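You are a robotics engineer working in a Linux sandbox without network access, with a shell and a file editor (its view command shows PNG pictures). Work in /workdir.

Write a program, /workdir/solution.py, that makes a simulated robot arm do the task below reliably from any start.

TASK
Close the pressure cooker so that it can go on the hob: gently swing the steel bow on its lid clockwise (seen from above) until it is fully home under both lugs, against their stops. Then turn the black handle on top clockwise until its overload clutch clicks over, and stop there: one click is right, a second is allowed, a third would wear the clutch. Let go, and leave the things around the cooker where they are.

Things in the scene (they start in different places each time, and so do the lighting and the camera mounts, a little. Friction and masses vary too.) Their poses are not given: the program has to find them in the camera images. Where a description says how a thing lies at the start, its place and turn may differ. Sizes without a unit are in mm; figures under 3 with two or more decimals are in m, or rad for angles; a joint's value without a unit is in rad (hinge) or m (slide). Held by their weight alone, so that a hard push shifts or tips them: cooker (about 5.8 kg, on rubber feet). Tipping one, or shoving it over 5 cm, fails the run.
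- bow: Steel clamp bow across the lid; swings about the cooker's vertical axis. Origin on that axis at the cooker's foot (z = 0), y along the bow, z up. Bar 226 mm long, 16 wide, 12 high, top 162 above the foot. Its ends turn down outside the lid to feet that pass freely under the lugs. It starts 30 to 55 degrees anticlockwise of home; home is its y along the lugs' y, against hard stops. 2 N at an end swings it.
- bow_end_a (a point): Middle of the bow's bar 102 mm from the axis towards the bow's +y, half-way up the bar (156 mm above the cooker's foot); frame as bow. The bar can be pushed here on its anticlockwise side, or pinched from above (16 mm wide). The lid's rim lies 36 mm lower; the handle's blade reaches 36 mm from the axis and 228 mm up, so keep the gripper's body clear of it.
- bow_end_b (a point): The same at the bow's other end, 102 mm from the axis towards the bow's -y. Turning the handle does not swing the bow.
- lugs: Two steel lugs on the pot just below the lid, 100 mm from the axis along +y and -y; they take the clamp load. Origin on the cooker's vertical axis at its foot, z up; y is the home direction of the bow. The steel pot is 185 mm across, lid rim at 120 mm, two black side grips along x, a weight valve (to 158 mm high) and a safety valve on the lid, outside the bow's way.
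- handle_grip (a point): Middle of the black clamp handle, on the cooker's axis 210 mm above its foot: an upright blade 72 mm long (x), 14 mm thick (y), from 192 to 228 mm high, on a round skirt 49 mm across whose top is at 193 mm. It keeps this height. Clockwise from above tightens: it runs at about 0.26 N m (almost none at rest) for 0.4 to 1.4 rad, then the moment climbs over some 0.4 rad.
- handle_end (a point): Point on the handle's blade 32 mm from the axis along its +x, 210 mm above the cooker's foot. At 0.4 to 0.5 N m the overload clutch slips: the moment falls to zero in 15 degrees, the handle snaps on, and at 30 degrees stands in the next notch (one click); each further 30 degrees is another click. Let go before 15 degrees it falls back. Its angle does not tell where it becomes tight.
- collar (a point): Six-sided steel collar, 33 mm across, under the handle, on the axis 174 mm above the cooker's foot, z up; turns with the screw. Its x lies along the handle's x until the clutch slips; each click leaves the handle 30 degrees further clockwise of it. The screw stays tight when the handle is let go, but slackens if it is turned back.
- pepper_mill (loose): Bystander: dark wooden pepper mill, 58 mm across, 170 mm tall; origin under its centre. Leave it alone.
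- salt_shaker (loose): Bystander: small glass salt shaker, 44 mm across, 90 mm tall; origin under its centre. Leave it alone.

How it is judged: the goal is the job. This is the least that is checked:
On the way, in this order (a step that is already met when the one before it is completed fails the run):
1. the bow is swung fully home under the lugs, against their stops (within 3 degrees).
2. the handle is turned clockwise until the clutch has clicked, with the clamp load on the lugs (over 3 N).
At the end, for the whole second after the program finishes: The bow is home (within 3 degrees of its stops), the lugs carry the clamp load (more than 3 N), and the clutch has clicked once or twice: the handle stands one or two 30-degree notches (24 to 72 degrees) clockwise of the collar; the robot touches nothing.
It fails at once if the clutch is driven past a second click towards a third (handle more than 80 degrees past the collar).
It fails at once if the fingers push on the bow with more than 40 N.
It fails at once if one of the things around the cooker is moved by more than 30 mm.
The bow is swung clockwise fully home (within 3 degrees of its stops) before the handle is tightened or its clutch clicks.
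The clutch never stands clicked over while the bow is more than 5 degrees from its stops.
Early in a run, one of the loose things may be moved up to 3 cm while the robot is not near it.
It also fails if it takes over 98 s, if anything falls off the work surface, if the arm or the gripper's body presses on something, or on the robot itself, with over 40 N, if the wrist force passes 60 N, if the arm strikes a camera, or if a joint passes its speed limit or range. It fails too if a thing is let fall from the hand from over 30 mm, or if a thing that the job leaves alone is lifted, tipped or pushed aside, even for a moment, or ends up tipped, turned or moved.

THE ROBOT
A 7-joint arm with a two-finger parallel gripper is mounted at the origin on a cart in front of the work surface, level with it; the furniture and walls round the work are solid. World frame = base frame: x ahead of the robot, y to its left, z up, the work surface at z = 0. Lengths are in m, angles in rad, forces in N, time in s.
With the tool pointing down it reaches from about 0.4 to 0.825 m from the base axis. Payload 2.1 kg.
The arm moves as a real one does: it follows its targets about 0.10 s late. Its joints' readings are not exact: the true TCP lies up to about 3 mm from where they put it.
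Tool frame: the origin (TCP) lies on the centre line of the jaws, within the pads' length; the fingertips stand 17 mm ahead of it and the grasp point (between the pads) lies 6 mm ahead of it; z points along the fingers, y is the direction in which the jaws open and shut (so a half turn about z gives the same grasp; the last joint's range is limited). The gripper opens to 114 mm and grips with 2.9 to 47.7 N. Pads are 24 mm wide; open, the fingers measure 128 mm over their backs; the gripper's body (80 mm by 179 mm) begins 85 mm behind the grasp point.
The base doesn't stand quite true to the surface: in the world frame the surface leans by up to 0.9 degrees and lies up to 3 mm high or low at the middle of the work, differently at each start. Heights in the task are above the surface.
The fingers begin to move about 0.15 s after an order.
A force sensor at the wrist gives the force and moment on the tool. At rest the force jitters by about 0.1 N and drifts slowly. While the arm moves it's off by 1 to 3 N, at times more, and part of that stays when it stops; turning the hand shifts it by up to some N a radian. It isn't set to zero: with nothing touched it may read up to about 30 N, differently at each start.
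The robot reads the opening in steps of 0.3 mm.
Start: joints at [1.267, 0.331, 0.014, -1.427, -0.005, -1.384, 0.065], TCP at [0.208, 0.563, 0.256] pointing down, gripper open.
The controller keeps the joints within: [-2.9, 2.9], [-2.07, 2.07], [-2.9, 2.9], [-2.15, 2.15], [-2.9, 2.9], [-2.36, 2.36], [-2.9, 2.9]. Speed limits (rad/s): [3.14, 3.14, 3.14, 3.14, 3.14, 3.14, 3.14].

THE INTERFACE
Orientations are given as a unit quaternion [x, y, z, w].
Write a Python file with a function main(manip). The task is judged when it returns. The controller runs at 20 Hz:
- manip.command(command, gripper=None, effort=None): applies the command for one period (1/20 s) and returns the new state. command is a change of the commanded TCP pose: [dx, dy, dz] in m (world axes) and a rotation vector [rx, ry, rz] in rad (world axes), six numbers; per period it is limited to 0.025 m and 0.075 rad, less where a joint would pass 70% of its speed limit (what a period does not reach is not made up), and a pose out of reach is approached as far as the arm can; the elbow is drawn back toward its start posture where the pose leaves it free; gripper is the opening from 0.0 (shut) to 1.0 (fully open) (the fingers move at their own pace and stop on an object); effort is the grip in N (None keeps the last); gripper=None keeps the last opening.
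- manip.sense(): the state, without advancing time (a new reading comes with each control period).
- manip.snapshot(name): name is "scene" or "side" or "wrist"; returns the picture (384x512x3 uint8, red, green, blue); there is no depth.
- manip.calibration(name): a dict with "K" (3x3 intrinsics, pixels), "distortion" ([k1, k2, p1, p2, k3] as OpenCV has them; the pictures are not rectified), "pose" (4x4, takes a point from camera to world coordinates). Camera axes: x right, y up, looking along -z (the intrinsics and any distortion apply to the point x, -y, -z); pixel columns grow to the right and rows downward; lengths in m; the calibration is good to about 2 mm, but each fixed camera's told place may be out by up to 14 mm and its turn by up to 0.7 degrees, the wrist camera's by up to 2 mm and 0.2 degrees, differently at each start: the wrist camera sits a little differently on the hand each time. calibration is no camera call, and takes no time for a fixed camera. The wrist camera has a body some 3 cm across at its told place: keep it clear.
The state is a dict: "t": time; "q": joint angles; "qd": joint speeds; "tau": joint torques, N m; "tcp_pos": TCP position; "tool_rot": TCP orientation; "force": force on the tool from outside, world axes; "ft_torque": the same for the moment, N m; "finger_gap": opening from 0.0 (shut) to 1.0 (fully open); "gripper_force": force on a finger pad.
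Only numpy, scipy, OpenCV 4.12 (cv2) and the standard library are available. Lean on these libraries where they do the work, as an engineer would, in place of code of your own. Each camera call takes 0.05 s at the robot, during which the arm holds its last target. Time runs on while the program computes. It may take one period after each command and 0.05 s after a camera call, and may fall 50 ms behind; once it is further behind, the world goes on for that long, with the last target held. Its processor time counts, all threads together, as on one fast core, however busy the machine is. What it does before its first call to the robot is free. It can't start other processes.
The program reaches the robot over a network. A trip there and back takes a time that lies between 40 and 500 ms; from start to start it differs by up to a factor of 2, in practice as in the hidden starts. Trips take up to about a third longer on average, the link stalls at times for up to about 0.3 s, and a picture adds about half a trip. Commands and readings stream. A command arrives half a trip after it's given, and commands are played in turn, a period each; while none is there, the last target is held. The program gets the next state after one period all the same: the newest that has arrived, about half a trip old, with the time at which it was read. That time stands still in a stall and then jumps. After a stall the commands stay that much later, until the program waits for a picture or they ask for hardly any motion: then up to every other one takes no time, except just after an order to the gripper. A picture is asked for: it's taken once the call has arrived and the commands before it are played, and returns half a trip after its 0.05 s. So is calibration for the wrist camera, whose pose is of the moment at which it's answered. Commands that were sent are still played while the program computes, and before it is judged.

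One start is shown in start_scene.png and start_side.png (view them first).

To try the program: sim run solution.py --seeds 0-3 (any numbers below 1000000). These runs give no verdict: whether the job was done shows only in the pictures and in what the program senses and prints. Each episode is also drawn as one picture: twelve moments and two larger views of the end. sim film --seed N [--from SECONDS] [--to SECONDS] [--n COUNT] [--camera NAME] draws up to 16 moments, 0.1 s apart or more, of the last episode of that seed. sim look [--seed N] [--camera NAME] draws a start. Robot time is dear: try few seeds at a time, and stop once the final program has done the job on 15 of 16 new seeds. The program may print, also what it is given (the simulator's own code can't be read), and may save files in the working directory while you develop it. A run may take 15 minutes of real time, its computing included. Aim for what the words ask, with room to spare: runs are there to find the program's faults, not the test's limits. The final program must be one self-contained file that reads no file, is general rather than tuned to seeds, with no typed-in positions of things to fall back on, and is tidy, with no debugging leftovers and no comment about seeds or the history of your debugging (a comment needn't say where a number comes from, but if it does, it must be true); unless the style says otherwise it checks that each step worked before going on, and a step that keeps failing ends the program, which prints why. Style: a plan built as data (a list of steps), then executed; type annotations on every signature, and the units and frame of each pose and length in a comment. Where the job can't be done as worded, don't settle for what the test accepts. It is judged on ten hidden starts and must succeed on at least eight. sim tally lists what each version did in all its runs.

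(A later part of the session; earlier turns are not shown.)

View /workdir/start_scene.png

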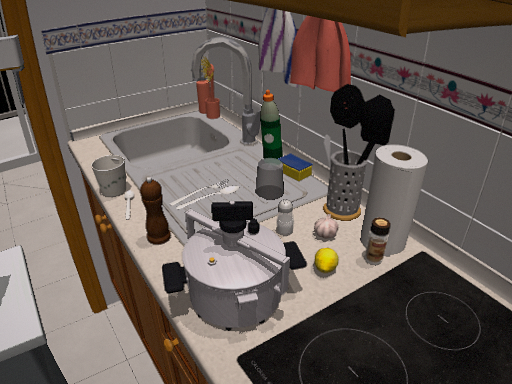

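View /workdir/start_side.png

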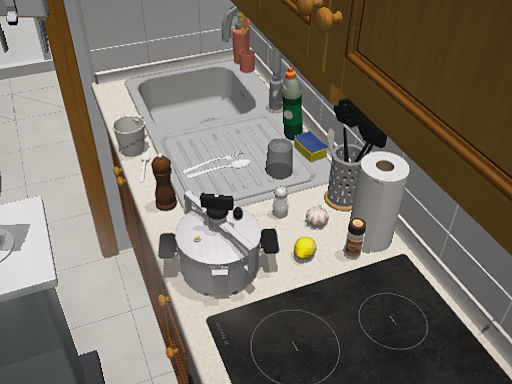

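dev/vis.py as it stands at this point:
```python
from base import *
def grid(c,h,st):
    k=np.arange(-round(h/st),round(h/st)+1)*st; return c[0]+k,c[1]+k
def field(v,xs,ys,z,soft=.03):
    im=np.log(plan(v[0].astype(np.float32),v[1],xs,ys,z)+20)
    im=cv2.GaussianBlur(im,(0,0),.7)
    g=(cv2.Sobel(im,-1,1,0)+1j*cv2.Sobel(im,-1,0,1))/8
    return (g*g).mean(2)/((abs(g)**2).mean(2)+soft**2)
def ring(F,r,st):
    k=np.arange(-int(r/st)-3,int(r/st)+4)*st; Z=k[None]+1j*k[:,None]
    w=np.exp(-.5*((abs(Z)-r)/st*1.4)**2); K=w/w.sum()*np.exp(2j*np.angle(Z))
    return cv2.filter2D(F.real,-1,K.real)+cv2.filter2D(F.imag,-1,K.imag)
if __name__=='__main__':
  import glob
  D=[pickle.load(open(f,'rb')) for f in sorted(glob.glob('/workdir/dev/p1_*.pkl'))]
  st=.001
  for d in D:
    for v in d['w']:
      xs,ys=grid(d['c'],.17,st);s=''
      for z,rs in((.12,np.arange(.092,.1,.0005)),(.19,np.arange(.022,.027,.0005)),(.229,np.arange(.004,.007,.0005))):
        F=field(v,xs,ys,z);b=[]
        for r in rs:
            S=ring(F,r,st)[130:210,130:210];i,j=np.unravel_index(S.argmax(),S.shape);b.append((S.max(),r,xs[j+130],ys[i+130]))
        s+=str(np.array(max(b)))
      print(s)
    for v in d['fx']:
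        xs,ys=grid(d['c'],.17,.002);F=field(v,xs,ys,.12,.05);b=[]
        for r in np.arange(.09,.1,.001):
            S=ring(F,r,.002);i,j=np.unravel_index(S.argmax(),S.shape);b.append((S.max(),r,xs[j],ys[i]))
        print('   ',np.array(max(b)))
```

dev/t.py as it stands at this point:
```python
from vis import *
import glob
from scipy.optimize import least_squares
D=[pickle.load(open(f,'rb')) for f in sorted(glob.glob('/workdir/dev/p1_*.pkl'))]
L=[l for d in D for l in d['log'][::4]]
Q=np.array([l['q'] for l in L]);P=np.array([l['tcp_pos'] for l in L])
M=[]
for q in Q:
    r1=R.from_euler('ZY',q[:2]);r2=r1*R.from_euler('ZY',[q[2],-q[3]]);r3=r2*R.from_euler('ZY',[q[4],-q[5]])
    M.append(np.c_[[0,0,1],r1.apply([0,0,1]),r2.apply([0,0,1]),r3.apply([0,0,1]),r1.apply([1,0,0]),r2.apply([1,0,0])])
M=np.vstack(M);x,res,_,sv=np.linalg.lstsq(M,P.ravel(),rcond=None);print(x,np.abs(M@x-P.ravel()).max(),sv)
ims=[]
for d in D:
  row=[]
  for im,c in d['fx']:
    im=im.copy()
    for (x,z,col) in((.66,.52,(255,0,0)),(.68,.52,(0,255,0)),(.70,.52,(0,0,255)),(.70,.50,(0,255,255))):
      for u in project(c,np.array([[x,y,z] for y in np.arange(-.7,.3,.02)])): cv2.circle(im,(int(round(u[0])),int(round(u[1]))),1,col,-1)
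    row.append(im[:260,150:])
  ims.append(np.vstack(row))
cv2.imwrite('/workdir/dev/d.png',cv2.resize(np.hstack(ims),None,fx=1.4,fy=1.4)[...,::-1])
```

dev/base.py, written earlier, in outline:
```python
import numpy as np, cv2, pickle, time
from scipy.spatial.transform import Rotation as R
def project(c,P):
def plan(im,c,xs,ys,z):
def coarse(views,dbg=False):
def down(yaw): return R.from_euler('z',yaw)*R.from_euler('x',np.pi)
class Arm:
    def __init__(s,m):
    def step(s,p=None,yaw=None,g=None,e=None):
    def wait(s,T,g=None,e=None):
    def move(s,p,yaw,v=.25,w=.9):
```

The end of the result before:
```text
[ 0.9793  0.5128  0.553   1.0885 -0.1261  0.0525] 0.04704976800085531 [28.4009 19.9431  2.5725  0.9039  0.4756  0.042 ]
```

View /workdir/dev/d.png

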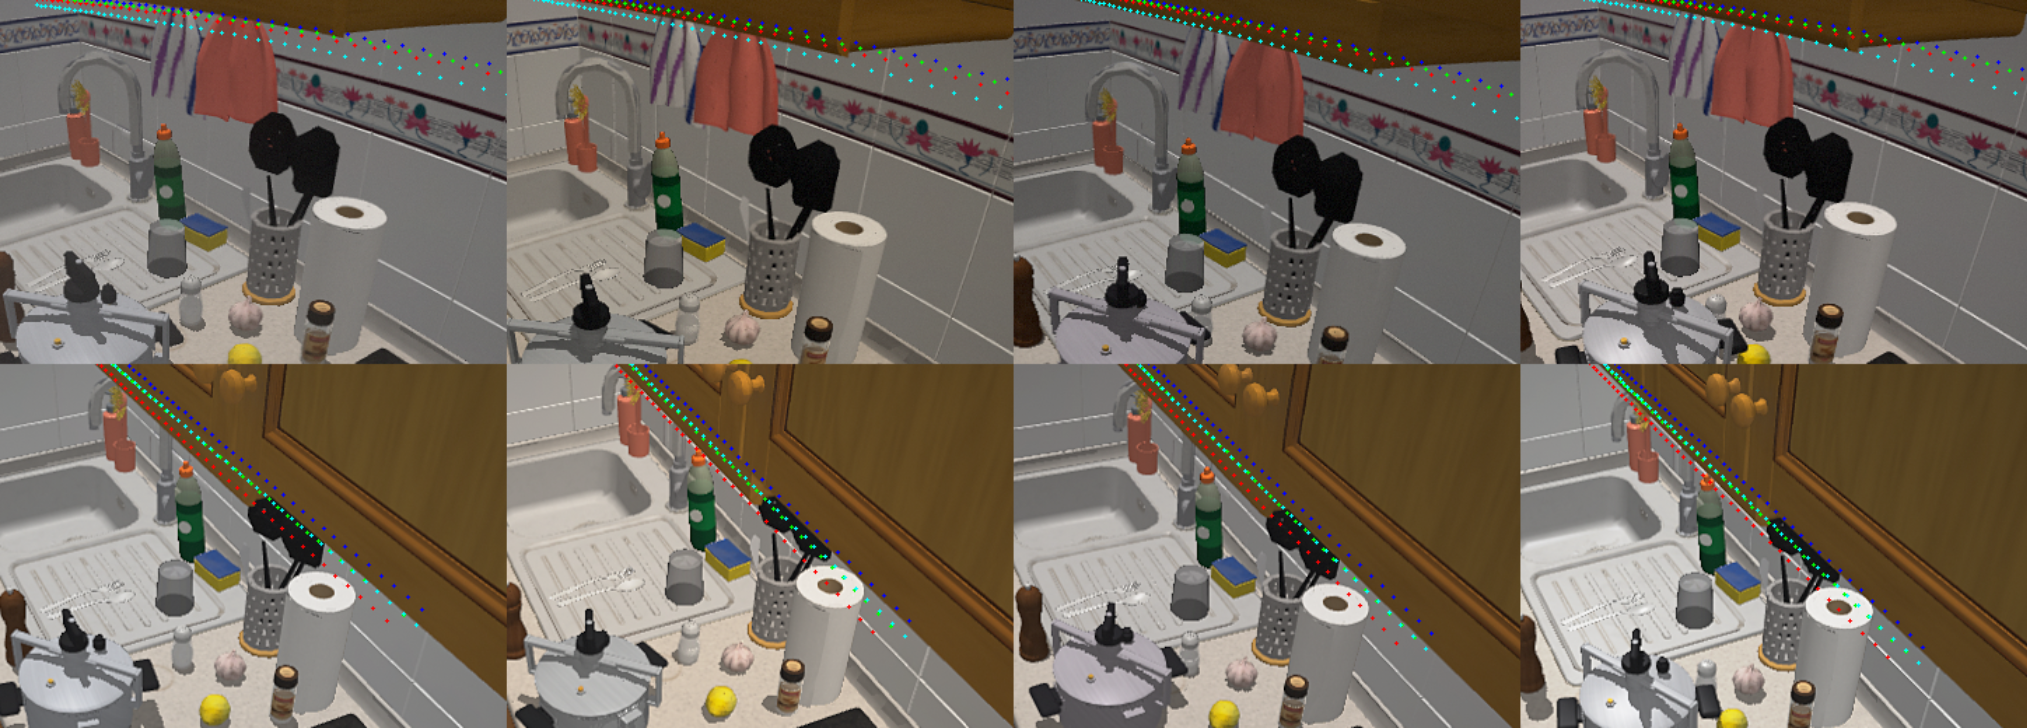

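```bash
cd /workdir; cat > dev/t.py <<'E'
from vis import *
import glob
D=[pickle.load(open(f,'rb')) for f in sorted(glob.glob('/workdir/dev/p1_*.pkl'))]
c=D[3]['fx'][1][1]
for z in np.arange(.3,.8,.04): print(round(z,2),project(c,np.array([.583,-.218,z]))*600/512,project(c,np.array([.566,-.218,z]))*600/512,project(c,np.array([.566,-.258,z]))*600/512)
for u in((348,28),(371,44)):
  u=cv2.undistortPoints(np.array([[u]],float)*512/600,c['K'],c['distortion'])[0,0];d=c['pose'][:3,:3]@[u[0],-u[1],-1];o=c['pose'][:3,3]
  for x in(.64,.66,.68):print(o+d*(x-o[0])/d[0])
E
python dev/t.py
```

```text
0.3 [267.9089 190.7974] [259.2339 192.9775] [267.0998 205.0265]
0.34 [267.1464 172.6878] [258.2792 174.8361] [266.2967 186.6843]
0.38 [266.3491 153.7723] [257.2805 155.8839] [265.4558 167.5022]
0.42 [265.5145 133.993 ] [256.2347 136.0627] [264.5745 147.4183]
0.46 [264.6397 113.2865] [255.1382 115.3082] [263.6494 126.3645]
0.5 [263.7216  91.5828] [253.9871  93.5496] [262.6771 104.2651]
0.54 [262.7568  68.804 ] [252.7769  70.7082] [261.6538  81.0361]
0.58 [261.7415  44.8637] [251.5029  46.6967] [260.5751  56.5839]
0.62 [260.6714  19.6656] [250.1594  21.4174] [259.4361  30.8037]
0.66 [259.5416  -6.898 ] [248.7404  -5.2387] [258.2314   3.5778]
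0.7 [258.3468 -34.9484] [247.239  -33.3944] [256.9548 -25.2266]
0.74 [257.0808 -64.6219] [245.6474 -63.1881] [255.5993 -55.7595]
0.78 [255.7367 -96.0732] [243.9567 -94.7768] [254.157 -88.192]
[ 0.64   -0.3954  0.6616]
[ 0.66   -0.3573  0.6445]
[ 0.68   -0.3192  0.6275]
[ 0.64   -0.4581  0.6639]
[ 0.66   -0.4233  0.647 ]
[ 0.68   -0.3885  0.6301]
```

```bash
cd /workdir; cat > solution.py <<'E'
"""Close the pressure cooker: swing the bow home, then turn the handle to one click.

Unless a comment says otherwise, lengths are in m, angles in rad, forces in N,
moments in N m and times in s. Positions are in the world (base) frame, heights
are above the work surface, and angles about the vertical run anticlockwise from
world x, seen from above. Points in a level plane are complex numbers, x + iy.
"""
from __future__ import annotations

from dataclasses import dataclass, field
from typing import Any, Callable

import cv2
import numpy as np
from scipy.spatial.transform import Rotation

PERIOD = 0.05  # s, one control period
FULL_OPENING = 0.114  # m between the pads

# Round parts of the cooker as (radius, height), m.
LID_RIM = (0.096, 0.120)
SKIRT = (0.0235, 0.190)
STUD = (0.0045, 0.229)  # bright stud in the middle of the handle's top
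BAR_WIDTH = 0.016  # m
BLADE_WIDTH = 0.014  # m


class StepFailed(Exception):
    """A step did not have the effect it should; the message says why."""


def wrap(angle: Any, period: float, middle: float = 0.0) -> Any:
    """The equivalent of an angle (rad), modulo `period`, that is nearest to `middle`."""
    return (angle - middle + period / 2) % period - period / 2 + middle


# ---------------------------------------------------------------- perception


@dataclass
class View:
    """A picture and the calibration of the camera that took it."""

    image: np.ndarray
    calibration: dict[str, np.ndarray]

    def plan(self, points: np.ndarray, height: float) -> np.ndarray:
        """The colours seen at a 2-D array of world points (m) on a level plane."""
        pose, matrix = self.calibration["pose"], self.calibration["K"]
        world = np.dstack([points.real, points.imag, np.full(points.shape, height)])
        camera = (world - pose[:3, 3]) @ pose[:3, :3] * [1, -1, -1]
        pinhole = camera[..., :2] / camera[..., 2:] * np.diag(matrix)[:2] + matrix[:2, 2]
        straight = cv2.undistort(self.image, matrix, self.calibration["distortion"])
        return cv2.remap(straight.astype(np.float32), pinhole.astype(np.float32), None,
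                         cv2.INTER_LINEAR, borderMode=cv2.BORDER_REPLICATE)

    def edges(self, points: np.ndarray, height: float) -> np.ndarray:
        """Edges on a plan grid: strength (0 to 1) times the squared unit normal.

        Squaring ignores which side is the brighter, and the logarithm makes an
        edge in shadow count as much as one in the light.
        """
        plan = cv2.GaussianBlur(np.log(self.plan(points, height) + 20), (0, 0), 0.7)
        slope = (cv2.Sobel(plan, -1, 1, 0) + 1j * cv2.Sobel(plan, -1, 0, 1)) / 8
        return (slope**2).sum(2) / ((abs(slope) ** 2).sum(2) + 0.002)


@dataclass(frozen=True)
class Outline:
    """Straight edges of a part that looks the same after a half turn.

    Each edge is a pair of points in the part's own frame (m, origin on the
    cooker's axis); its twin across the axis is implied.
    """

    height: float  # m
    segments: tuple[tuple[complex, complex], ...]


BOW = Outline(0.159, ((0.045 + 0.008j, 0.108 + 0.008j), (0.045 - 0.008j, 0.108 - 0.008j),
                      (0.113 - 0.008j, 0.113 + 0.008j)))
BLADE = Outline(0.222, ((0.018 + 0.007j, 0.032 + 0.007j), (0.018 - 0.007j, 0.032 - 0.007j),
                        (0.036 - 0.004j, 0.036 + 0.004j)))
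# The pot's side grips and lugs, with x along the lugs.
POT = Outline(0.100, ((0.035 + 0.100j, 0.035 + 0.126j), (-0.035 + 0.100j, -0.035 + 0.126j),
                      (-0.030 + 0.130j, 0.030 + 0.130j), (0.108 - 0.015j, 0.108 + 0.015j),
                      (0.102 + 0.017j, 0.108 + 0.017j), (0.102 - 0.017j, 0.108 - 0.017j)))
ANGLES = np.radians(np.arange(0, 180, 0.25))  # rad, the turns tried for an outline


def grid(centre: complex, half_size: float, pitch: float) -> np.ndarray:
    """A square of points about `centre` (m); columns run along x, rows along y."""
    count = round(half_size / pitch)
    offsets = np.arange(-count, count + 1) * pitch
    return centre + offsets[None, :] + 1j * offsets[:, None]


def circle_match(view: View, points: np.ndarray, circle: tuple[float, float]) -> np.ndarray:
    """How well a (radius, height) circle centred on each grid point fits the edges."""
    radius, height = circle
    pitch = abs(points[0, 1] - points[0, 0])
    around = grid(0j, radius + 3 * pitch, pitch)
    weight = np.exp(-(((abs(around) - radius) / pitch) ** 2))
    kernel = weight / weight.sum() * np.exp(2j * np.angle(around))
    edges = view.edges(points, height)
    return cv2.filter2D(edges.real, -1, kernel.real) + cv2.filter2D(edges.imag, -1, kernel.imag)


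def rough_axis(views: list[View]) -> complex:
    """The cooker's axis (world, m) to about 3 cm: a black handle over a light round lid."""
    pitch = 0.003
    points = grid(0.5 + 0j, 0.7, pitch)[:, 130:370]  # the work surface ahead of the robot
    score = np.ones(points.shape)
    for view in views:
        lid = view.plan(points, LID_RIM[1]).min(2)
        handle = view.plan(points, 0.198).max(2)
        threshold = 0.5 * np.median(view.image.max(2))
        light = cv2.blur((lid > threshold).astype(np.float32), (45, 45))
        black = cv2.blur((handle < threshold).astype(np.float32), (11, 11))
        rim = cv2.dilate(circle_match(view, points, LID_RIM).clip(0), np.ones((5, 5)))
        # Spread each camera's vote over the error of its told pose.
        score *= cv2.GaussianBlur(cv2.dilate(rim**2 * light * black, np.ones((11, 11))), (0, 0), 4)
    score[abs(points) > 0.825] = 0  # out of the arm's reach
    rough_axis.dbg = (score.max(), score[abs(points - points.flat[score.argmax()]) > 0.08].max())
    if score.max() < 1e-4:
        raise StepFailed("the fixed cameras show no cooker")
    return complex(points.flat[score.argmax()])


def fine_axis(view: View, guess: complex) -> complex:
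    """The cooker's axis (world, m) at the handle, from a wrist picture taken above it."""
    points = grid(guess, 0.17, 0.001)
    score = sum(circle_match(view, points, circle) for circle in (LID_RIM, SKIRT, STUD)) / 3
    score[abs(points - guess) > 0.07] = 0
    fine_axis.dbg = score.max()
    if score.max() < 0.35:
        raise StepFailed("the wrist camera shows no lid and handle")
    points = grid(complex(points.flat[score.argmax()]), 0.008, 0.0005)
    return complex(points.flat[circle_match(view, points, STUD).argmax()])


def outline_match(view: View, axis: complex, outline: Outline) -> np.ndarray:
    """How well the outline fits the edges at each of ANGLES about `axis` (world, m)."""
    pitch = 0.001
    runs = [np.linspace(a, b, round(abs(b - a) / pitch) + 1) for a, b in outline.segments]
    normals = np.concatenate([1j * np.gradient(run) / abs(run[1] - run[0]) for run in runs])
    own = np.concatenate(runs)
    own, normals = np.r_[own, -own], np.r_[normals, normals]
    points = grid(axis, abs(own).max() + 0.005, pitch)
    edges = view.edges(points, outline.height)
    turns = np.exp(1j * ANGLES)[:, None]
    cells = (axis + turns * own - points[0, 0]) / pitch
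    columns, rows = cells.real.astype(np.float32), cells.imag.astype(np.float32)
    seen = cv2.remap(np.dstack([edges.real, edges.imag]), columns, rows, cv2.INTER_LINEAR)
    return ((seen[..., 0] + 1j * seen[..., 1]) / (turns * normals) ** 2).real.mean(1)


def find_turn(sightings: list[tuple[View, complex]], outline: Outline, name: str) -> float:
    """A part's direction (world, rad, modulo a half turn) from views and the axis in each."""
    score = np.mean([outline_match(view, axis, outline) for view, axis in sightings], axis=0)
    find_turn.dbg = (score.max(), score[abs(wrap(ANGLES - ANGLES[score.argmax()], np.pi)) > 0.2].max())
    if score.max() < 0.2:
        raise StepFailed(f"the wrist camera does not show the {name}")
    return float(ANGLES[score.argmax()])
E
cat > dev/tv.py <<'E'
import sys;sys.path.insert(0,'/workdir')
from solution import *
import glob,pickle,time
np.set_printoptions(precision=4,suppress=True,linewidth=160)
for f in sorted(glob.glob('/workdir/dev/p1_*.pkl')):
    d=pickle.load(open(f,'rb'));t=time.process_time()
    c=rough_axis([View(*v) for v in d['fx']]);print(np.round(c,3),np.array(rough_axis.dbg)*1e3,time.process_time()-t)
    for v in d['w']:
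        t=time.process_time();v=View(*v);a=fine_axis(v,c);s=f'   {a:.4f} {fine_axis.dbg:.2f}'
        for o in(POT,BOW,BLADE): s+=f' | {np.degrees(find_turn([(v,a)],o,"")):.2f} {np.round(find_turn.dbg,2)}'
        print(s,time.process_time()-t)
E
python dev/tv.py
```

```text
(0.503-0.213j) [22.7525  0.888 ] 0.3450164010000001
   0.5075-0.2335j 0.69 | 79.25 [0.5  0.15] | 131.00 [0.59 0.11] | 92.00 [0.77 0.4 ] 0.3296845399999997
   0.5095-0.2305j 0.70 | 80.25 [0.72 0.13] | 130.75 [0.63 0.21] | 90.00 [0.82 0.13] 0.2616756549999999
(0.515-0.255j) [16.782   0.9967] 0.25309223000000003
   0.5365-0.2540j 0.70 | 107.25 [0.42 0.1 ] | 139.00 [0.62 0.15] | 73.50 [0.81 0.19] 0.32241197099999974
   0.5395-0.2530j 0.71 | 107.25 [0.4  0.16] | 138.00 [0.7  0.15] | 73.75 [0.51 0.24] 0.39718484600000004
(0.536-0.228j) [13.0218  0.5658] 0.2581680340000001
   0.5620-0.2210j 0.64 | 93.75 [0.36 0.13] | 125.75 [0.62 0.11] | 62.25 [0.81 0.16] 0.2589510079999999
   0.5620-0.2205j 0.65 | 93.75 [0.61 0.18] | 125.25 [0.64 0.17] | 62.75 [0.75 0.16] 0.27113395900000015
(0.566-0.255j) [11.9767  0.1533] 0.2589831
   0.5790-0.2525j 0.67 | 74.25 [0.57 0.15] | 118.75 [0.64 0.11] | 63.00 [0.81 0.42] 0.2822105810000002
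   0.5805-0.2495j 0.68 | 74.00 [0.78 0.21] | 117.75 [0.57 0.26] | 63.75 [0.75 0.25] 0.272056493
```

```bash
cd /workdir; cp solution.py dev/percep.py; cat > dev/p2.py <<'E'
import sys; sys.path.insert(0,'/workdir/dev')
from base import *
from percep import *
def main(m):
    a=Arm(m); W=[]
    def look(c,yaw):
        p=c-.045*np.exp(1j*yaw)-.01
        a.move([p.real,p.imag,.30],yaw); a.wait(1.2)
        v=a.view('wrist');W.append(v);v=View(*v);return v,fine_axis(v,c)
    c=rough_axis([View(*a.view('scene')),View(*a.view('side'))])
    a.move([.44,.3,.32],1.3)
    s1=look(c,1.57)
    a.p=a.s['tcp_pos'].copy();a.r=R.from_quat(a.s['tool_rot']);a.move(a.p,a.yaw)
    s2=look(s1[1],0);S=[s1,s2];c=(s1[1]+s2[1])/2
    b=wrap(find_turn(S,BOW,''),np.pi,2.3);h=b-wrap(b-find_turn(S,POT,''),np.pi);print(s1[1],s2[1],np.degrees([b,h]))
    def at(t,z): p=c+.098*np.exp(1j*t);return [p.real,p.imag,z],t-np.pi
    a.wait(.05,.4,5);a.move(*at(b,.27));a.tag='down';a.move(*at(b,.156),v=.12);a.wait(.8)
    a.tag='pinch';a.wait(1.5,0,5);f0=np.mean([l['force'] for l in a.log[-6:]],0)
    a.tag='swing';t=b
    while t>h+.07: t-=.25/20;a.step(*at(t,.156))
    a.tag='creep'
    while t>h-.1:
        t-=.025/20;a.step(*at(t,.156))
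        if np.linalg.norm(np.mean([l['force'] for l in a.log[-3:]],0)-f0)>11:break
    print('end',np.degrees(t-h));a.tag='hold';a.wait(1.5);a.tag='open';a.wait(1.2,.4);a.tag='up';a.move(*at(t,.2));a.move(*at(t+.4,.29))
    s3=look(c,-1.57);print(s3[1],np.degrees([find_turn([s3],o,'') for o in(BOW,POT,BLADE)]))
    c=(s1[1]+s3[1])/2; y=wrap(find_turn([s1,s3],BLADE,''),np.pi,.7)
    a.move([c.real,c.imag,.3],y);a.tag='hdown';a.move([c.real,c.imag,.213],y,v=.1);a.wait(1.)
    f0=np.mean([l['force'] for l in a.log[-6:]],0);m0=np.mean([l['ft_torque'][2] for l in a.log[-6:]])
    a.tag='grip';a.wait(2,0,40);a.tag='turn';peak=0;end=y-2.5;hit=False
    while a.yaw>end:
        f=np.mean([l['force'] for l in a.log[-3:]],0)-f0;f[2]=0
        a.step(a.p+f*.0002*.05,a.yaw-.25/20)
        M=np.mean([l['ft_torque'][2] for l in a.log[-3:]])-m0;peak=max(peak,M)
        if not hit and peak>.35 and M<.05: hit=True;end=a.yaw-.25
    a.tag='hold2';a.wait(1.5);a.tag='rel';a.wait(1.5,.5);a.move([c.real,c.imag,.3],a.yaw);a.wait(1)
    v=a.view('wrist');W.append(v);v=View(*v);print('blade',np.degrees([y,a.yaw,find_turn([(v,fine_axis(v,c))],BLADE,'')]))
    pickle.dump(dict(w=W,c=c,h=h,log=a.log),open('/workdir/dev/p2_%d.pkl'%(time.time()*100),'wb'))
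E
sim run dev/p2.py --seeds 0; python -c "import matplotlib"
```

```text
seed 0: ran (58.25 s, 0.98 s of it while the program computed)
  peaks (forces smoothed over 0.04 s; joint_speed as a share of its limit): {'wrist_N': 22.09, 'joint_speed': 0.35}
  printed:
    (0.5105000000000001-0.2355j) (0.5080000000000001-0.23299999999999998j) [132.5   80.75]
    end -2.68099053742823
    (0.50975-0.23024999999999998j) [81.  80.  88.5]
    blade [ 90.     -51.8071 137.5   ]
seed 0 drawn, picture: /workdir/pics/film_6_0.png
1 run
Traceback (most recent call last):
  File "<string>", line 1, in <module>
    import matplotlib
ModuleNotFoundError: No module named 'matplotlib'
```

```bash
cd /workdir; cat > dev/t.py <<'E'
from base import *
import glob
d=pickle.load(open(sorted(glob.glob('/workdir/dev/p2_*.pkl'))[-1],'rb'));np.set_printoptions(precision=1)
f0=None
for i,l in enumerate(d['log']):
    if not l['tag']:continue
    if l['tag'] in('down','up','hdown'): f0=l['force'];m0=l['ft_torque'][2];continue
    if i%(4 if l['tag'] in('swing','pinch','open','rel','grip') else 3):continue
    x=R.from_quat(l['tool_rot']).apply([1,0,0]);y=np.degrees(np.arctan2(x[1],x[0]))
    F=R.from_quat(l['tool_rot']).inv().apply(l['force']-f0)
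    print(f"{l['tag']} {l['t']:.2f} cy {np.degrees(l['cy']):.1f} y {y:.1f} F{F} M {l['ft_torque'][2]-m0:.2f} e{(l['tcp_pos']-l['cp'])*1e3} g {l['finger_gap']*114:.1f} {l['gripper_force']:.1f}", (l['cp'][:2]-[d['c'].real,d['c'].imag])*1e3 if l['tag']=='turn' else '')
E
python dev/t.py
```

View /workdir/pics/film_6_0.png

```text
pinch 16.72 cy -47.5 y -47.5 F[-0.2 -0.1 -0.1] M 0.00 e[ 0.1  0.2 -0.3] g 45.7 0.0 
pinch 16.93 cy -47.5 y -47.5 F[ 0.2 -0.1 -0.1] M -0.00 e[ 0.1  0.1 -0.3] g 45.7 0.0 
pinch 17.12 cy -47.5 y -47.5 F[ 0.1 -0.  -0.2] M 0.00 e[ 0.1  0.1 -0.4] g 29.9 0.0 
pinch 17.32 cy -47.5 y -47.0 F[ 0.  -1.2  0.3] M 0.07 e[ 0.7  0.9 -0.4] g 16.1 5.0 
pinch 17.52 cy -47.5 y -47.2 F[-0.2 -1.5  0.1] M 0.10 e[ 0.7  0.9 -0.4] g 16.1 5.0 
pinch 17.73 cy -47.5 y -47.3 F[-0.6 -2.   0.2] M 0.13 e[ 0.7  0.9 -0.4] g 16.1 5.0 
pinch 17.93 cy -47.5 y -47.4 F[-0.4 -2.8  1. ] M 0.14 e[ 0.6  0.8 -0.4] g 16.1 5.1 
pinch 18.13 cy -47.5 y -47.4 F[-0.2 -3.   1.6] M 0.15 e[ 0.2  0.5 -0.4] g 16.1 5.1 
swing 18.33 cy -50.4 y -47.5 F[ 0.1 -3.   2.2] M 0.16 e[-3.7 -2.9 -0.4] g 16.4 5.1 
swing 18.52 cy -53.2 y -49.3 F[ 0.5 -0.7  2.3] M 0.18 e[-7.7 -5.8 -0.3] g 16.9 5.3 
swing 18.73 cy -56.1 y -51.9 F[-0.2  0.6  1.9] M 0.17 e[-8.7 -5.8 -0.3] g 16.9 5.2 
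swing 18.93 cy -59.0 y -54.7 F[0.3 0.8 3.1] M 0.12 e[-8.4 -4.8 -0.3] g 16.7 5.1 
swing 19.11 cy -61.8 y -57.2 F[0.7 2.7 2.3] M 0.11 e[-8.8 -4.4 -0.3] g 16.7 5.0 
swing 19.32 cy -64.7 y -60.2 F[-0.2  3.7  1.9] M 0.05 e[-8.2 -3.3 -0.2] g 16.4 4.9 
swing 19.53 cy -67.6 y -63.3 F[-1.5  4.2  0.7] M 0.02 e[-7.7 -2.4 -0.2] g 16.4 4.8 
swing 19.73 cy -70.4 y -65.9 F[-2.4  4.7  0.4] M 0.03 e[-7.5 -1.9 -0.2] g 16.4 4.9 
swing 19.93 cy -73.3 y -68.9 F[-2.5  4.7  0.3] M 0.03 e[-6.7 -1.3 -0.2] g 16.1 4.9 
swing 20.13 cy -76.1 y -71.7 F[-1.8  4.5  0.5] M 0.03 e[-6.7 -0.8 -0.2] g 16.1 4.9 
swing 20.31 cy -79.0 y -74.2 F[-2.8  4.8  0.9] M 0.02 e[-7.3 -0.6 -0.2] g 16.1 5.0 
swing 20.52 cy -81.9 y -77.3 F[-1.9  5.8  0.5] M 0.04 e[-7.  -0.1 -0.2] g 16.1 5.0 
swing 20.71 cy -84.7 y -80.0 F[-2.7  5.4  1.7] M 0.04 e[-7.5  0.2 -0.2] g 16.1 5.0 
swing 20.93 cy -87.6 y -83.1 F[-1.9  6.9  1.7] M 0.03 e[-7.   0.7 -0.2] g 16.1 5.0 
swing 21.12 cy -90.5 y -85.8 F[-2.4  5.5  1.2] M 0.03 e[-7.1  1.1 -0.2] g 16.1 5.0 
swing 21.32 cy -93.3 y -88.7 F[-2.4  7.1  1.4] M 0.03 e[-7.   1.5 -0.2] g 16.1 5.0 
creep 21.63 cy -95.7 y -93.2 F[-1.4  6.9  1.5] M 0.03 e[-3.2  1.7 -0.2] g 16.1 5.0 
creep 21.76 cy -95.9 y -94.9 F[-2.   6.8  0.8] M 0.02 e[-0.5  1.5 -0.2] g 16.1 5.0 
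creep 21.92 cy -96.1 y -95.6 F[-1.2  6.9  1.1] M 0.06 e[ 0.2  1.4 -0.2] g 16.1 5.0 
creep 22.07 cy -96.3 y -95.8 F[-0.7  6.8  2.1] M 0.08 e[ 0.1  1.4 -0.1] g 16.1 5.0 
creep 22.15 cy -96.6 y -95.9 F[-1.   6.8  2.5] M 0.09 e[-0.2  1.4 -0.2] g 16.1 5.0 
creep 22.38 cy -96.8 y -96.3 F[-1.6  6.6  2.4] M 0.11 e[-0.   1.4 -0.1] g 16.1 5.0 
creep 22.53 cy -97.0 y -96.4 F[-1.6  6.5  2.4] M 0.09 e[-0.2  1.4 -0.1] g 16.1 5.0 
creep 22.68 cy -97.2 y -96.6 F[-0.9  6.6  2.6] M 0.09 e[-0.2  1.4 -0.1] g 16.1 5.0 
creep 22.83 cy -97.4 y -96.8 F[-1.7  6.3  2.4] M 0.09 e[-0.2  1.4 -0.1] g 16.1 5.0 
creep 22.96 cy -97.6 y -97.0 F[-1.5  7.   2.6] M 0.10 e[-0.2  1.4 -0.1] g 16.1 5.0 
creep 23.12 cy -97.8 y -97.2 F[-1.   6.8  1.9] M 0.09 e[-0.2  1.4 -0.1] g 16.1 5.0 
creep 23.26 cy -98.1 y -97.4 F[-1.1  6.9  2.2] M 0.09 e[-0.2  1.4 -0.1] g 16.1 5.0 
creep 23.39 cy -98.3 y -97.6 F[-1.2  6.9  2.5] M 0.09 e[-0.3  1.4 -0.1] g 16.1 5.0 
creep 23.56 cy -98.5 y -97.8 F[-1.2  6.4  2.3] M 0.09 e[-0.2  1.4 -0.1] g 16.1 5.0 
creep 23.73 cy -98.7 y -98.1 F[-0.7  6.9  2.2] M 0.08 e[-0.2  1.4 -0.1] g 16.1 5.0 
creep 23.88 cy -98.9 y -98.3 F[-0.9  6.8  2.7] M 0.09 e[-0.1  1.4 -0.1] g 16.1 5.0 
creep 24.03 cy -99.1 y -98.5 F[-0.8  7.   2.9] M 0.08 e[-0.1  1.4 -0.1] g 16.1 5.0 
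creep 24.06 cy -99.4 y -98.6 F[-0.9  6.9  3.1] M 0.09 e[-0.4  1.5 -0.1] g 16.1 5.0 
creep 24.33 cy -99.6 y -99.0 F[-0.5  6.7  2.3] M 0.08 e[-0.1  1.5 -0.1] g 16.1 5.0 
creep 24.48 cy -99.8 y -99.1 F[-0.5  7.   2.4] M 0.08 e[-0.2  1.5 -0.1] g 16.1 5.0 
creep 24.63 cy -100.0 y -99.3 F[-1.1  7.   2.5] M 0.08 e[-0.2  1.5 -0.1] g 16.1 5.0 
creep 24.77 cy -100.2 y -99.5 F[-0.7  7.5  2.4] M 0.08 e[-0.3  1.5 -0.1] g 16.1 5.0 
creep 24.92 cy -100.4 y -99.7 F[-0.9  7.2  2.6] M 0.08 e[-0.3  1.5 -0.1] g 16.1 5.0 
creep 25.07 cy -100.6 y -100.0 F[-0.7  6.9  2.5] M 0.07 e[-0.2  1.5 -0.1] g 16.1 5.0 
creep 25.23 cy -100.9 y -100.2 F[-0.2  6.7  2.5] M 0.07 e[-0.2  1.5 -0.1] g 16.1 5.0 
creep 25.38 cy -101.1 y -100.4 F[-0.7  7.6  2.1] M 0.10 e[-0.5  1.5 -0.1] g 16.1 5.0 
creep 25.52 cy -101.3 y -100.5 F[-0.7  8.   1.8] M 0.12 e[-0.8  1.6 -0.2] g 16.1 5.0 
creep 25.65 cy -101.5 y -100.7 F[-0.7  8.7  1.2] M 0.13 e[-1.2  1.6 -0.2] g 16.1 5.0 
creep 25.78 cy -101.7 y -100.9 F[-1.   9.2  0.6] M 0.12 e[-1.5  1.7 -0.2] g 16.1 5.0 
creep 25.98 cy -101.9 y -101.2 F[-0.6 10.2  0.1] M 0.12 e[-1.9  1.7 -0.2] g 16.4 5.0 
hold 26.12 cy -101.9 y -101.4 F[-0.7 10.2 -0.3] M 0.12 e[-1.9  1.7 -0.2] g 16.4 5.0 
hold 26.26 cy -101.9 y -101.6 F[-0.5 10.9 -0.4] M 0.11 e[-1.9  1.6 -0.2] g 16.4 5.0 
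hold 26.43 cy -101.9 y -101.8 F[-0.4 11.5 -0.5] M 0.11 e[-1.9  1.6 -0.2] g 16.4 5.0 
hold 26.57 cy -101.9 y -101.9 F[-0.4 11.5 -0.9] M 0.11 e[-1.9  1.6 -0.2] g 16.4 5.0 
hold 26.73 cy -101.9 y -101.9 F[-0.5 11.7 -1.3] M 0.10 e[-1.9  1.6 -0.2] g 16.4 5.0 
hold 26.88 cy -101.9 y -101.9 F[-0.4 12.  -1.7] M 0.10 e[-1.9  1.6 -0.3] g 16.4 5.0 
hold 26.92 cy -101.9 y -101.9 F[-0.5 12.  -1.6] M 0.09 e[-1.9  1.6 -0.3] g 16.4 5.0 
hold 27.18 cy -101.9 y -101.9 F[-0.6 12.2 -2.4] M 0.09 e[-1.9  1.5 -0.3] g 16.4 5.0 
hold 27.32 cy -101.9 y -101.9 F[-0.9 12.2 -2.7] M 0.08 e[-1.9  1.5 -0.3] g 16.4 5.0 
hold 27.48 cy -101.9 y -101.9 F[-0.8 12.7 -3. ] M 0.09 e[-1.9  1.5 -0.3] g 16.4 4.9 
open 27.52 cy -101.9 y -101.9 F[-0.7 12.5 -3. ] M 0.09 e[-1.8  1.5 -0.3] g 16.4 4.9 
open 27.69 cy -101.9 y -101.9 F[-0.8 12.5 -3.1] M 0.09 e[-1.8  1.5 -0.3] g 16.4 4.9 
open 27.93 cy -101.9 y -102.1 F[5.1 5.7 0. ] M 0.02 e[ 1.9 -4.5  0.7] g 27.9 0.0 
open 28.12 cy -101.9 y -102.2 F[ 4.   6.  -0.3] M 0.02 e[ 0.4 -3.5  0.6] g 45.1 0.0 
open 28.32 cy -101.9 y -102.1 F[4.4 6.4 0.1] M 0.02 e[ 1.5 -1.9  0.5] g 45.7 0.0 
open 28.42 cy -101.9 y -102.0 F[ 4.8  6.4 -0.5] M 0.02 e[ 1.4 -1.3  0.5] g 45.7 0.0 
grip 39.98 cy 90.0 y 90.0 F[-0.   0.2  0.6] M -0.01 e[-0.1  0.1 -0.8] g 45.7 0.2 
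grip 40.20 cy 90.0 y 90.0 F[0.  0.3 0.7] M 0.00 e[-0.1  0.1 -0.5] g 45.7 0.0 
grip 40.37 cy 90.0 y 90.0 F[-0.4 -0.2 -1.2] M -0.00 e[ 1.1 -0.3  0.6] g 32.2 0.9 
grip 40.59 cy 90.0 y 89.7 F[-0.1  0.5 -1.9] M -0.07 e[-0.1 -0.4  0.5] g 13.8 43.4 
grip 40.78 cy 90.0 y 89.8 F[-0.5 -0.1 -2.5] M -0.08 e[-0.1 -0.3  0.5] g 13.8 43.5 
grip 41.00 cy 90.0 y 89.9 F[-0.2 -0.6 -4.1] M -0.10 e[-0.  -0.3  0.5] g 13.8 43.5 
grip 41.19 cy 90.0 y 89.9 F[-0.6 -0.1 -3.9] M -0.10 e[-0.1 -0.3  0.5] g 13.8 42.9 
grip 41.39 cy 90.0 y 89.9 F[-0.2  0.1 -3.9] M -0.12 e[-0.  -0.3  0.5] g 13.8 42.9 
grip 41.59 cy 90.0 y 89.9 F[-0.4 -0.  -4.2] M -0.09 e[-0.  -0.3  0.5] g 13.8 42.9 
grip 41.80 cy 90.0 y 89.9 F[-0.4 -0.2 -4.3] M -0.08 e[-0.  -0.3  0.5] g 13.8 42.9 
turn 41.85 cy 89.3 y 89.9 F[-0.3 -0.4 -4.7] M -0.08 e[-0.  -0.4  0.5] g 13.8 42.9 [-0. -0.]
turn 42.00 cy 87.1 y 89.9 F[-0.4  0.2 -4.7] M -0.07 e[-0.  -0.3  0.5] g 13.8 42.9 [-0. -0.]
turn 42.12 cy 85.0 y 89.9 F[-0.7 -0.1 -4.7] M -0.13 e[-0.  -0.3  0.5] g 13.8 42.9 [-0. -0.]
turn 42.29 cy 82.8 y 89.0 F[-0.9  0.4 -3.7] M 0.20 e[-0.  -0.3  0.5] g 13.8 43.1 [-0. -0.]
turn 42.41 cy 80.7 y 87.4 F[-0.9  0.3 -3.6] M 0.28 e[-0.  -0.2  0.5] g 13.8 43.2 [-0.  -0.1]
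turn 42.60 cy 78.5 y 84.4 F[-1.   0.8 -4.9] M 0.24 e[-0.1 -0.2  0.5] g 13.8 43.2 [-0.  -0.1]
turn 42.75 cy 76.4 y 82.2 F[-0.7  1.1 -2.7] M 0.23 e[-0.1 -0.1  0.5] g 13.8 43.2 [-0.  -0.2]
turn 42.89 cy 74.2 y 80.2 F[ 0.   1.5 -5. ] M 0.26 e[-0.2 -0.1  0.5] g 13.8 43.2 [ 0.  -0.2]
turn 43.04 cy 72.1 y 78.1 F[ 0.2  1.6 -6.8] M 0.24 e[-0.2 -0.1  0.5] g 13.8 43.3 [ 0.1 -0.2]
turn 43.20 cy 69.9 y 75.8 F[ 0.1  2.4 -3.5] M 0.24 e[-0.3 -0.1  0.5] g 13.8 43.2 [ 0.1 -0.2]
turn 43.34 cy 67.8 y 73.8 F[-0.6  2.  -2.6] M 0.24 e[-0.3 -0.   0.5] g 13.8 43.3 [ 0.1 -0.2]
turn 43.48 cy 65.6 y 71.7 F[ 0.2  2.8 -4.7] M 0.23 e[-0.4  0.   0.5] g 13.8 43.2 [ 0.2 -0.3]
turn 43.62 cy 63.5 y 69.7 F[ 0.4  3.1 -7.9] M 0.26 e[-0.5  0.1  0.5] g 13.8 43.3 [ 0.3 -0.3]
turn 43.79 cy 61.4 y 67.2 F[ 0.1  3.5 -4.7] M 0.23 e[-0.6  0.1  0.5] g 13.8 43.3 [ 0.4 -0.3]
turn 43.88 cy 59.2 y 66.0 F[-0.   3.9 -5.3] M 0.26 e[-0.7  0.1  0.5] g 13.8 43.3 [ 0.4 -0.3]
turn 44.09 cy 57.1 y 62.9 F[ 0.5  4.  -3.7] M 0.23 e[-0.8  0.2  0.5] g 13.8 43.2 [ 0.5 -0.4]
turn 44.22 cy 54.9 y 61.1 F[ 1.1  4.6 -3.4] M 0.23 e[-0.9  0.2  0.5] g 13.8 43.2 [ 0.6 -0.4]
turn 44.38 cy 52.8 y 58.7 F[ 0.5  3.3 -3.9] M 0.26 e[-1.   0.3  0.5] g 13.8 43.2 [ 0.8 -0.5]
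turn 44.54 cy 50.6 y 56.4 F[ 1.   3.9 -3.2] M 0.25 e[-1.1  0.3  0.4] g 13.8 43.3 [ 0.9 -0.5]
turn 44.70 cy 48.5 y 54.2 F[ 1.3  4.  -5.1] M 0.22 e[-1.2  0.3  0.4] g 13.8 43.4 [ 1.  -0.5]
turn 44.81 cy 46.3 y 52.6 F[ 1.7  4.  -6.2] M 0.21 e[-1.3  0.3  0.4] g 13.8 43.4 [ 1.1 -0.6]
turn 45.00 cy 44.2 y 49.9 F[ 1.9  3.8 -7.7] M 0.25 e[-1.5  0.4  0.4] g 13.8 43.4 [ 1.2 -0.6]
turn 45.15 cy 42.0 y 47.7 F[ 0.6  3.5 -5.6] M 0.21 e[-1.6  0.4  0.4] g 13.8 43.3 [ 1.3 -0.6]
turn 45.28 cy 39.9 y 45.8 F[ 1.8  3.7 -5.8] M 0.19 e[-1.7  0.5  0.4] g 13.8 43.4 [ 1.4 -0.7]
turn 45.42 cy 37.7 y 43.7 F[ 2.   4.6 -7.1] M 0.23 e[-1.8  0.6  0.4] g 13.8 43.4 [ 1.5 -0.7]
turn 45.56 cy 35.6 y 41.9 F[ 1.6  4.8 -7.1] M 0.27 e[-2.   0.6  0.4] g 13.8 43.4 [ 1.7 -0.8]
turn 45.75 cy 33.4 y 39.1 F[ 2.6  3.5 -6.1] M 0.21 e[-2.1  0.7  0.4] g 13.8 43.4 [ 1.8 -0.9]
turn 45.88 cy 31.3 y 37.3 F[ 1.6  4.4 -4.7] M 0.22 e[-2.2  0.8  0.4] g 13.8 43.3 [ 1.9 -0.9]
turn 46.05 cy 29.1 y 34.8 F[ 2.3  5.  -5.8] M 0.24 e[-2.3  0.8  0.4] g 13.8 42.9 [ 2. -1.]
turn 46.20 cy 27.0 y 32.6 F[ 2.6  5.1 -8.5] M 0.24 e[-2.4  0.9  0.4] g 13.8 43.0 [ 2.2 -1.1]
turn 46.34 cy 24.8 y 30.6 F[ 2.6  4.2 -7.8] M 0.24 e[-2.6  1.   0.4] g 13.8 42.9 [ 2.3 -1.1]
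turn 46.49 cy 22.7 y 28.4 F[ 3.6  3.6 -5.2] M 0.16 e[-2.7  1.1  0.4] g 13.8 42.9 [ 2.4 -1.2]
turn 46.65 cy 20.5 y 26.2 F[ 3.   4.3 -7.8] M 0.22 e[-2.8  1.1  0.4] g 13.8 42.9 [ 2.6 -1.3]
turn 46.79 cy 18.4 y 24.2 F[ 3.   4.1 -7.7] M 0.22 e[-2.9  1.2  0.4] g 13.8 43.0 [ 2.7 -1.3]
turn 46.92 cy 16.2 y 22.2 F[ 3.2  4.1 -7.4] M 0.23 e[-3.   1.3  0.4] g 13.8 42.9 [ 2.8 -1.4]
turn 47.09 cy 14.1 y 19.8 F[ 3.1  3.4 -9.8] M 0.22 e[-3.2  1.4  0.4] g 13.8 42.9 [ 2.9 -1.5]
turn 47.23 cy 11.9 y 17.8 F[ 3.5  4.1 -8.7] M 0.22 e[-3.3  1.5  0.4] g 13.8 42.9 [ 3.1 -1.5]
turn 47.39 cy 9.8 y 15.6 F[ 3.5  4.1 -8.6] M 0.24 e[-3.4  1.6  0.4] g 13.8 43.0 [ 3.2 -1.6]
turn 47.53 cy 7.6 y 13.5 F[ 3.   5.1 -3.8] M 0.23 e[-3.5  1.7  0.4] g 13.8 43.0 [ 3.3 -1.7]
turn 47.69 cy 5.5 y 11.3 F[ 3.5  4.2 -8.9] M 0.25 e[-3.6  1.8  0.4] g 13.8 43.2 [ 3.5 -1.8]
turn 47.84 cy 3.3 y 9.1 F[ 3.7  4.2 -5.9] M 0.21 e[-3.7  1.9  0.4] g 13.8 43.1 [ 3.6 -1.9]
turn 47.99 cy 1.2 y 7.0 F[ 4.5  4.2 -9.2] M 0.23 e[-3.8  2.   0.4] g 13.8 43.3 [ 3.7 -2. ]
turn 48.14 cy -1.0 y 4.9 F[ 3.3  4.1 -8.9] M 0.26 e[-3.9  2.2  0.4] g 13.8 43.4 [ 3.8 -2.2]
turn 48.30 cy -3.1 y 2.6 F[ 3.2  4.7 -9.3] M 0.28 e[-4.   2.3  0.4] g 13.8 43.4 [ 4.  -2.3]
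turn 48.43 cy -5.3 y 0.8 F[ 3.8  4.3 -8. ] M 0.33 e[-4.1  2.4  0.4] g 13.8 43.4 [ 4.1 -2.4]
turn 48.59 cy -7.4 y -1.5 F[ 2.9  5.1 -7.4] M 0.32 e[-4.2  2.6  0.4] g 13.8 43.4 [ 4.2 -2.5]
turn 48.75 cy -9.6 y -3.8 F[ 3.9  5.3 -7.8] M 0.32 e[-4.2  2.7  0.4] g 13.8 43.1 [ 4.3 -2.7]
turn 48.90 cy -11.7 y -5.9 F[  3.6   4.9 -10. ] M 0.37 e[-4.3  2.9  0.4] g 13.8 43.3 [ 4.4 -2.8]
turn 49.02 cy -13.8 y -7.6 F[  4.7   5.3 -11.3] M 0.41 e[-4.4  3.1  0.4] g 13.8 43.3 [ 4.4 -3. ]
turn 49.19 cy -16.0 y -10.0 F[ 3.4  4.4 -9.2] M 0.39 e[-4.3  3.2  0.4] g 13.8 43.3 [ 4.5 -3.2]
turn 49.33 cy -18.1 y -11.9 F[  4.    3.5 -12.5] M 0.38 e[-4.4  3.5  0.3] g 13.8 43.6 [ 4.6 -3.3]
turn 49.48 cy -20.3 y -14.1 F[ 3.8  4.8 -9.7] M 0.43 e[-4.5  3.6  0.4] g 13.8 42.8 [ 4.7 -3.5]
turn 49.65 cy -22.4 y -16.4 F[  3.3   4.1 -10.5] M 0.51 e[-4.6  3.8  0.3] g 13.8 42.9 [ 4.8 -3.6]
turn 49.78 cy -24.6 y -18.4 F[  3.2   4.6 -10. ] M 0.46 e[-4.6  4.   0.3] g 13.8 42.9 [ 4.8 -3.8]
turn 49.92 cy -26.7 y -20.3 F[  3.9   3.8 -11.2] M 0.54 e[-4.6  4.1  0.4] g 13.8 42.8 [ 4.9 -4. ]
turn 50.08 cy -28.9 y -22.8 F[  4.8   3.8 -12.7] M 0.30 e[-4.6  4.3  0.3] g 13.8 43.1 [ 4.9 -4.1]
turn 50.25 cy -31.0 y -25.4 F[  4.3   4.5 -11.6] M 0.12 e[-4.6  4.4  0.3] g 13.8 43.1 [ 5.  -4.3]
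turn 50.38 cy -33.2 y -27.2 F[  4.1   4.  -12.2] M 0.23 e[-4.7  4.7  0.3] g 13.8 43.3 [ 5.  -4.5]
turn 50.51 cy -35.3 y -29.2 F[ 3.2  4.9 -9.4] M 0.15 e[-4.7  4.8  0.3] g 13.8 43.1 [ 5.  -4.6]
turn 50.69 cy -37.5 y -32.6 F[ 3.6  4.4 -9.6] M -0.09 e[-4.8  4.9  0.3] g 13.8 43.0 [ 5.1 -4.8]
turn 50.73 cy -39.6 y -33.0 F[  3.6   4.7 -12.8] M -0.02 e[-4.8  5.1  0.3] g 13.8 43.0 [ 5.1 -5. ]
turn 51.00 cy -41.8 y -35.9 F[ 4.2  5.1 -8.4] M 0.38 e[-4.7  5.3  0.3] g 13.8 43.3 [ 5.1 -5.2]
turn 51.14 cy -43.9 y -37.9 F[  3.4   5.7 -10. ] M 0.38 e[-4.7  5.6  0.3] g 13.8 43.2 [ 5.1 -5.4]
turn 51.30 cy -46.1 y -40.1 F[  3.8   5.1 -14.2] M 0.42 e[-4.6  5.8  0.3] g 13.8 43.5 [ 5.  -5.6]
turn 51.45 cy -48.2 y -42.2 F[  3.9   4.6 -12.3] M 0.44 e[-4.6  6.   0.3] g 13.8 43.4 [ 5.  -5.8]
turn 51.60 cy -50.4 y -44.3 F[  4.1   5.4 -13.8] M 0.50 e[-4.6  6.2  0.3] g 13.8 43.6 [ 5. -6.]
hold2 51.74 cy -51.8 y -46.3 F[ 4.8  6.2 -8.2] M 0.50 e[-4.5  6.3  0.3] g 13.8 43.5 
hold2 51.89 cy -51.8 y -48.5 F[  4.2   6.3 -13.8] M 0.43 e[-4.5  6.4  0.3] g 13.8 43.6 
hold2 52.04 cy -51.8 y -50.6 F[ 5.   7.2 -5.3] M 0.35 e[-4.5  6.4  0.3] g 13.8 43.3 
hold2 52.18 cy -51.8 y -51.3 F[ 4.6  6.2 -9.4] M 0.18 e[-4.4  6.3  0.3] g 13.8 43.2 
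hold2 52.35 cy -51.8 y -51.2 F[  3.9   7.2 -12.4] M 0.27 e[-4.4  6.3  0.2] g 13.8 48.1 
hold2 52.50 cy -51.8 y -51.0 F[  4.    6.2 -16.9] M 0.40 e[-4.3  6.3  0.2] g 13.8 48.2 
hold2 52.65 cy -51.8 y -51.1 F[  2.8   6.2 -16.8] M 0.44 e[-4.3  6.2  0.2] g 13.8 48.2 
hold2 52.80 cy -51.8 y -51.1 F[  2.8   7.5 -11.9] M 0.41 e[-4.2  6.2  0.2] g 13.8 48.2 
hold2 52.95 cy -51.8 y -51.2 F[  3.2   7.7 -10.2] M 0.31 e[-4.2  6.2  0.2] g 13.8 48.0 
hold2 53.10 cy -51.8 y -51.1 F[  1.5   7.3 -13.4] M 0.36 e[-4.2  6.2  0.2] g 13.8 48.4 
rel 53.39 cy -51.8 y -51.0 F[  1.4   7.3 -13. ] M 0.57 e[-4.2  6.2  0.2] g 13.8 48.3 
rel 53.58 cy -51.8 y -51.1 F[  2.2   7.9 -12.8] M 0.32 e[-4.2  6.2  0.2] g 13.8 48.3 
rel 53.80 cy -51.8 y -51.9 F[  5.    8.6 -10.2] M 0.18 e[-7.6 -0.4  0.4] g 31.9 5.9 
rel 53.98 cy -51.8 y -52.0 F[10.2 11.2 -8.5] M 0.17 e[-9.7 -8.3  0.9] g 54.3 5.1 
rel 54.19 cy -51.8 y -52.1 F[10.5 10.1 -9.8] M 0.19 e[-9.4 -9.   0.8] g 56.9 5.3 
rel 54.39 cy -51.8 y -52.1 F[10.3  9.4 -9.9] M 0.18 e[-9.3 -9.   0.9] g 56.9 5.2 
rel 54.59 cy -51.8 y -52.1 F[10.6 10.  -9.3] M 0.19 e[-9.2 -9.   0.9] g 56.9 5.1 
rel 54.80 cy -51.8 y -52.1 F[10.5  9.6 -9.2] M 0.20 e[-8.7 -9.7 -8.2] g 56.9 5.1 
rel 54.99 cy -51.8 y -52.1 F[10.3  9.8 -8.6] M 0.19 e[ -5.8 -13.  -55.5] g 56.9 4.9 
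rel 55.20 cy -51.8 y -51.6 F[15.5  2.   2.6] M 0.01 e[  2.9  -2.5 -75.7] g 56.9 0.0 
rel 55.40 cy -51.8 y -51.9 F[16.3  2.7 -1.1] M -0.00 e[  2.3  -1.1 -27.1] g 56.9 0.0 
rel 55.58 cy -51.8 y -51.6 F[16.3  2.3  1.2] M -0.01 e[ 2.3  2.6 -4.1] g 56.9 0.0 
rel 55.79 cy -51.8 y -51.7 F[16.   3.   1.4] M -0.01 e[ 0.5  1.  -2. ] g 56.9 0.0 
rel 56.00 cy -51.8 y -51.8 F[16.2  2.7  1.1] M -0.01 e[ 0.1  0.2 -0.6] g 56.9 0.0 
rel 56.20 cy -51.8 y -51.8 F[16.2  2.8  1.6] M -0.01 e[ 0.1 -0.  -0.2] g 56.9 0.0
```

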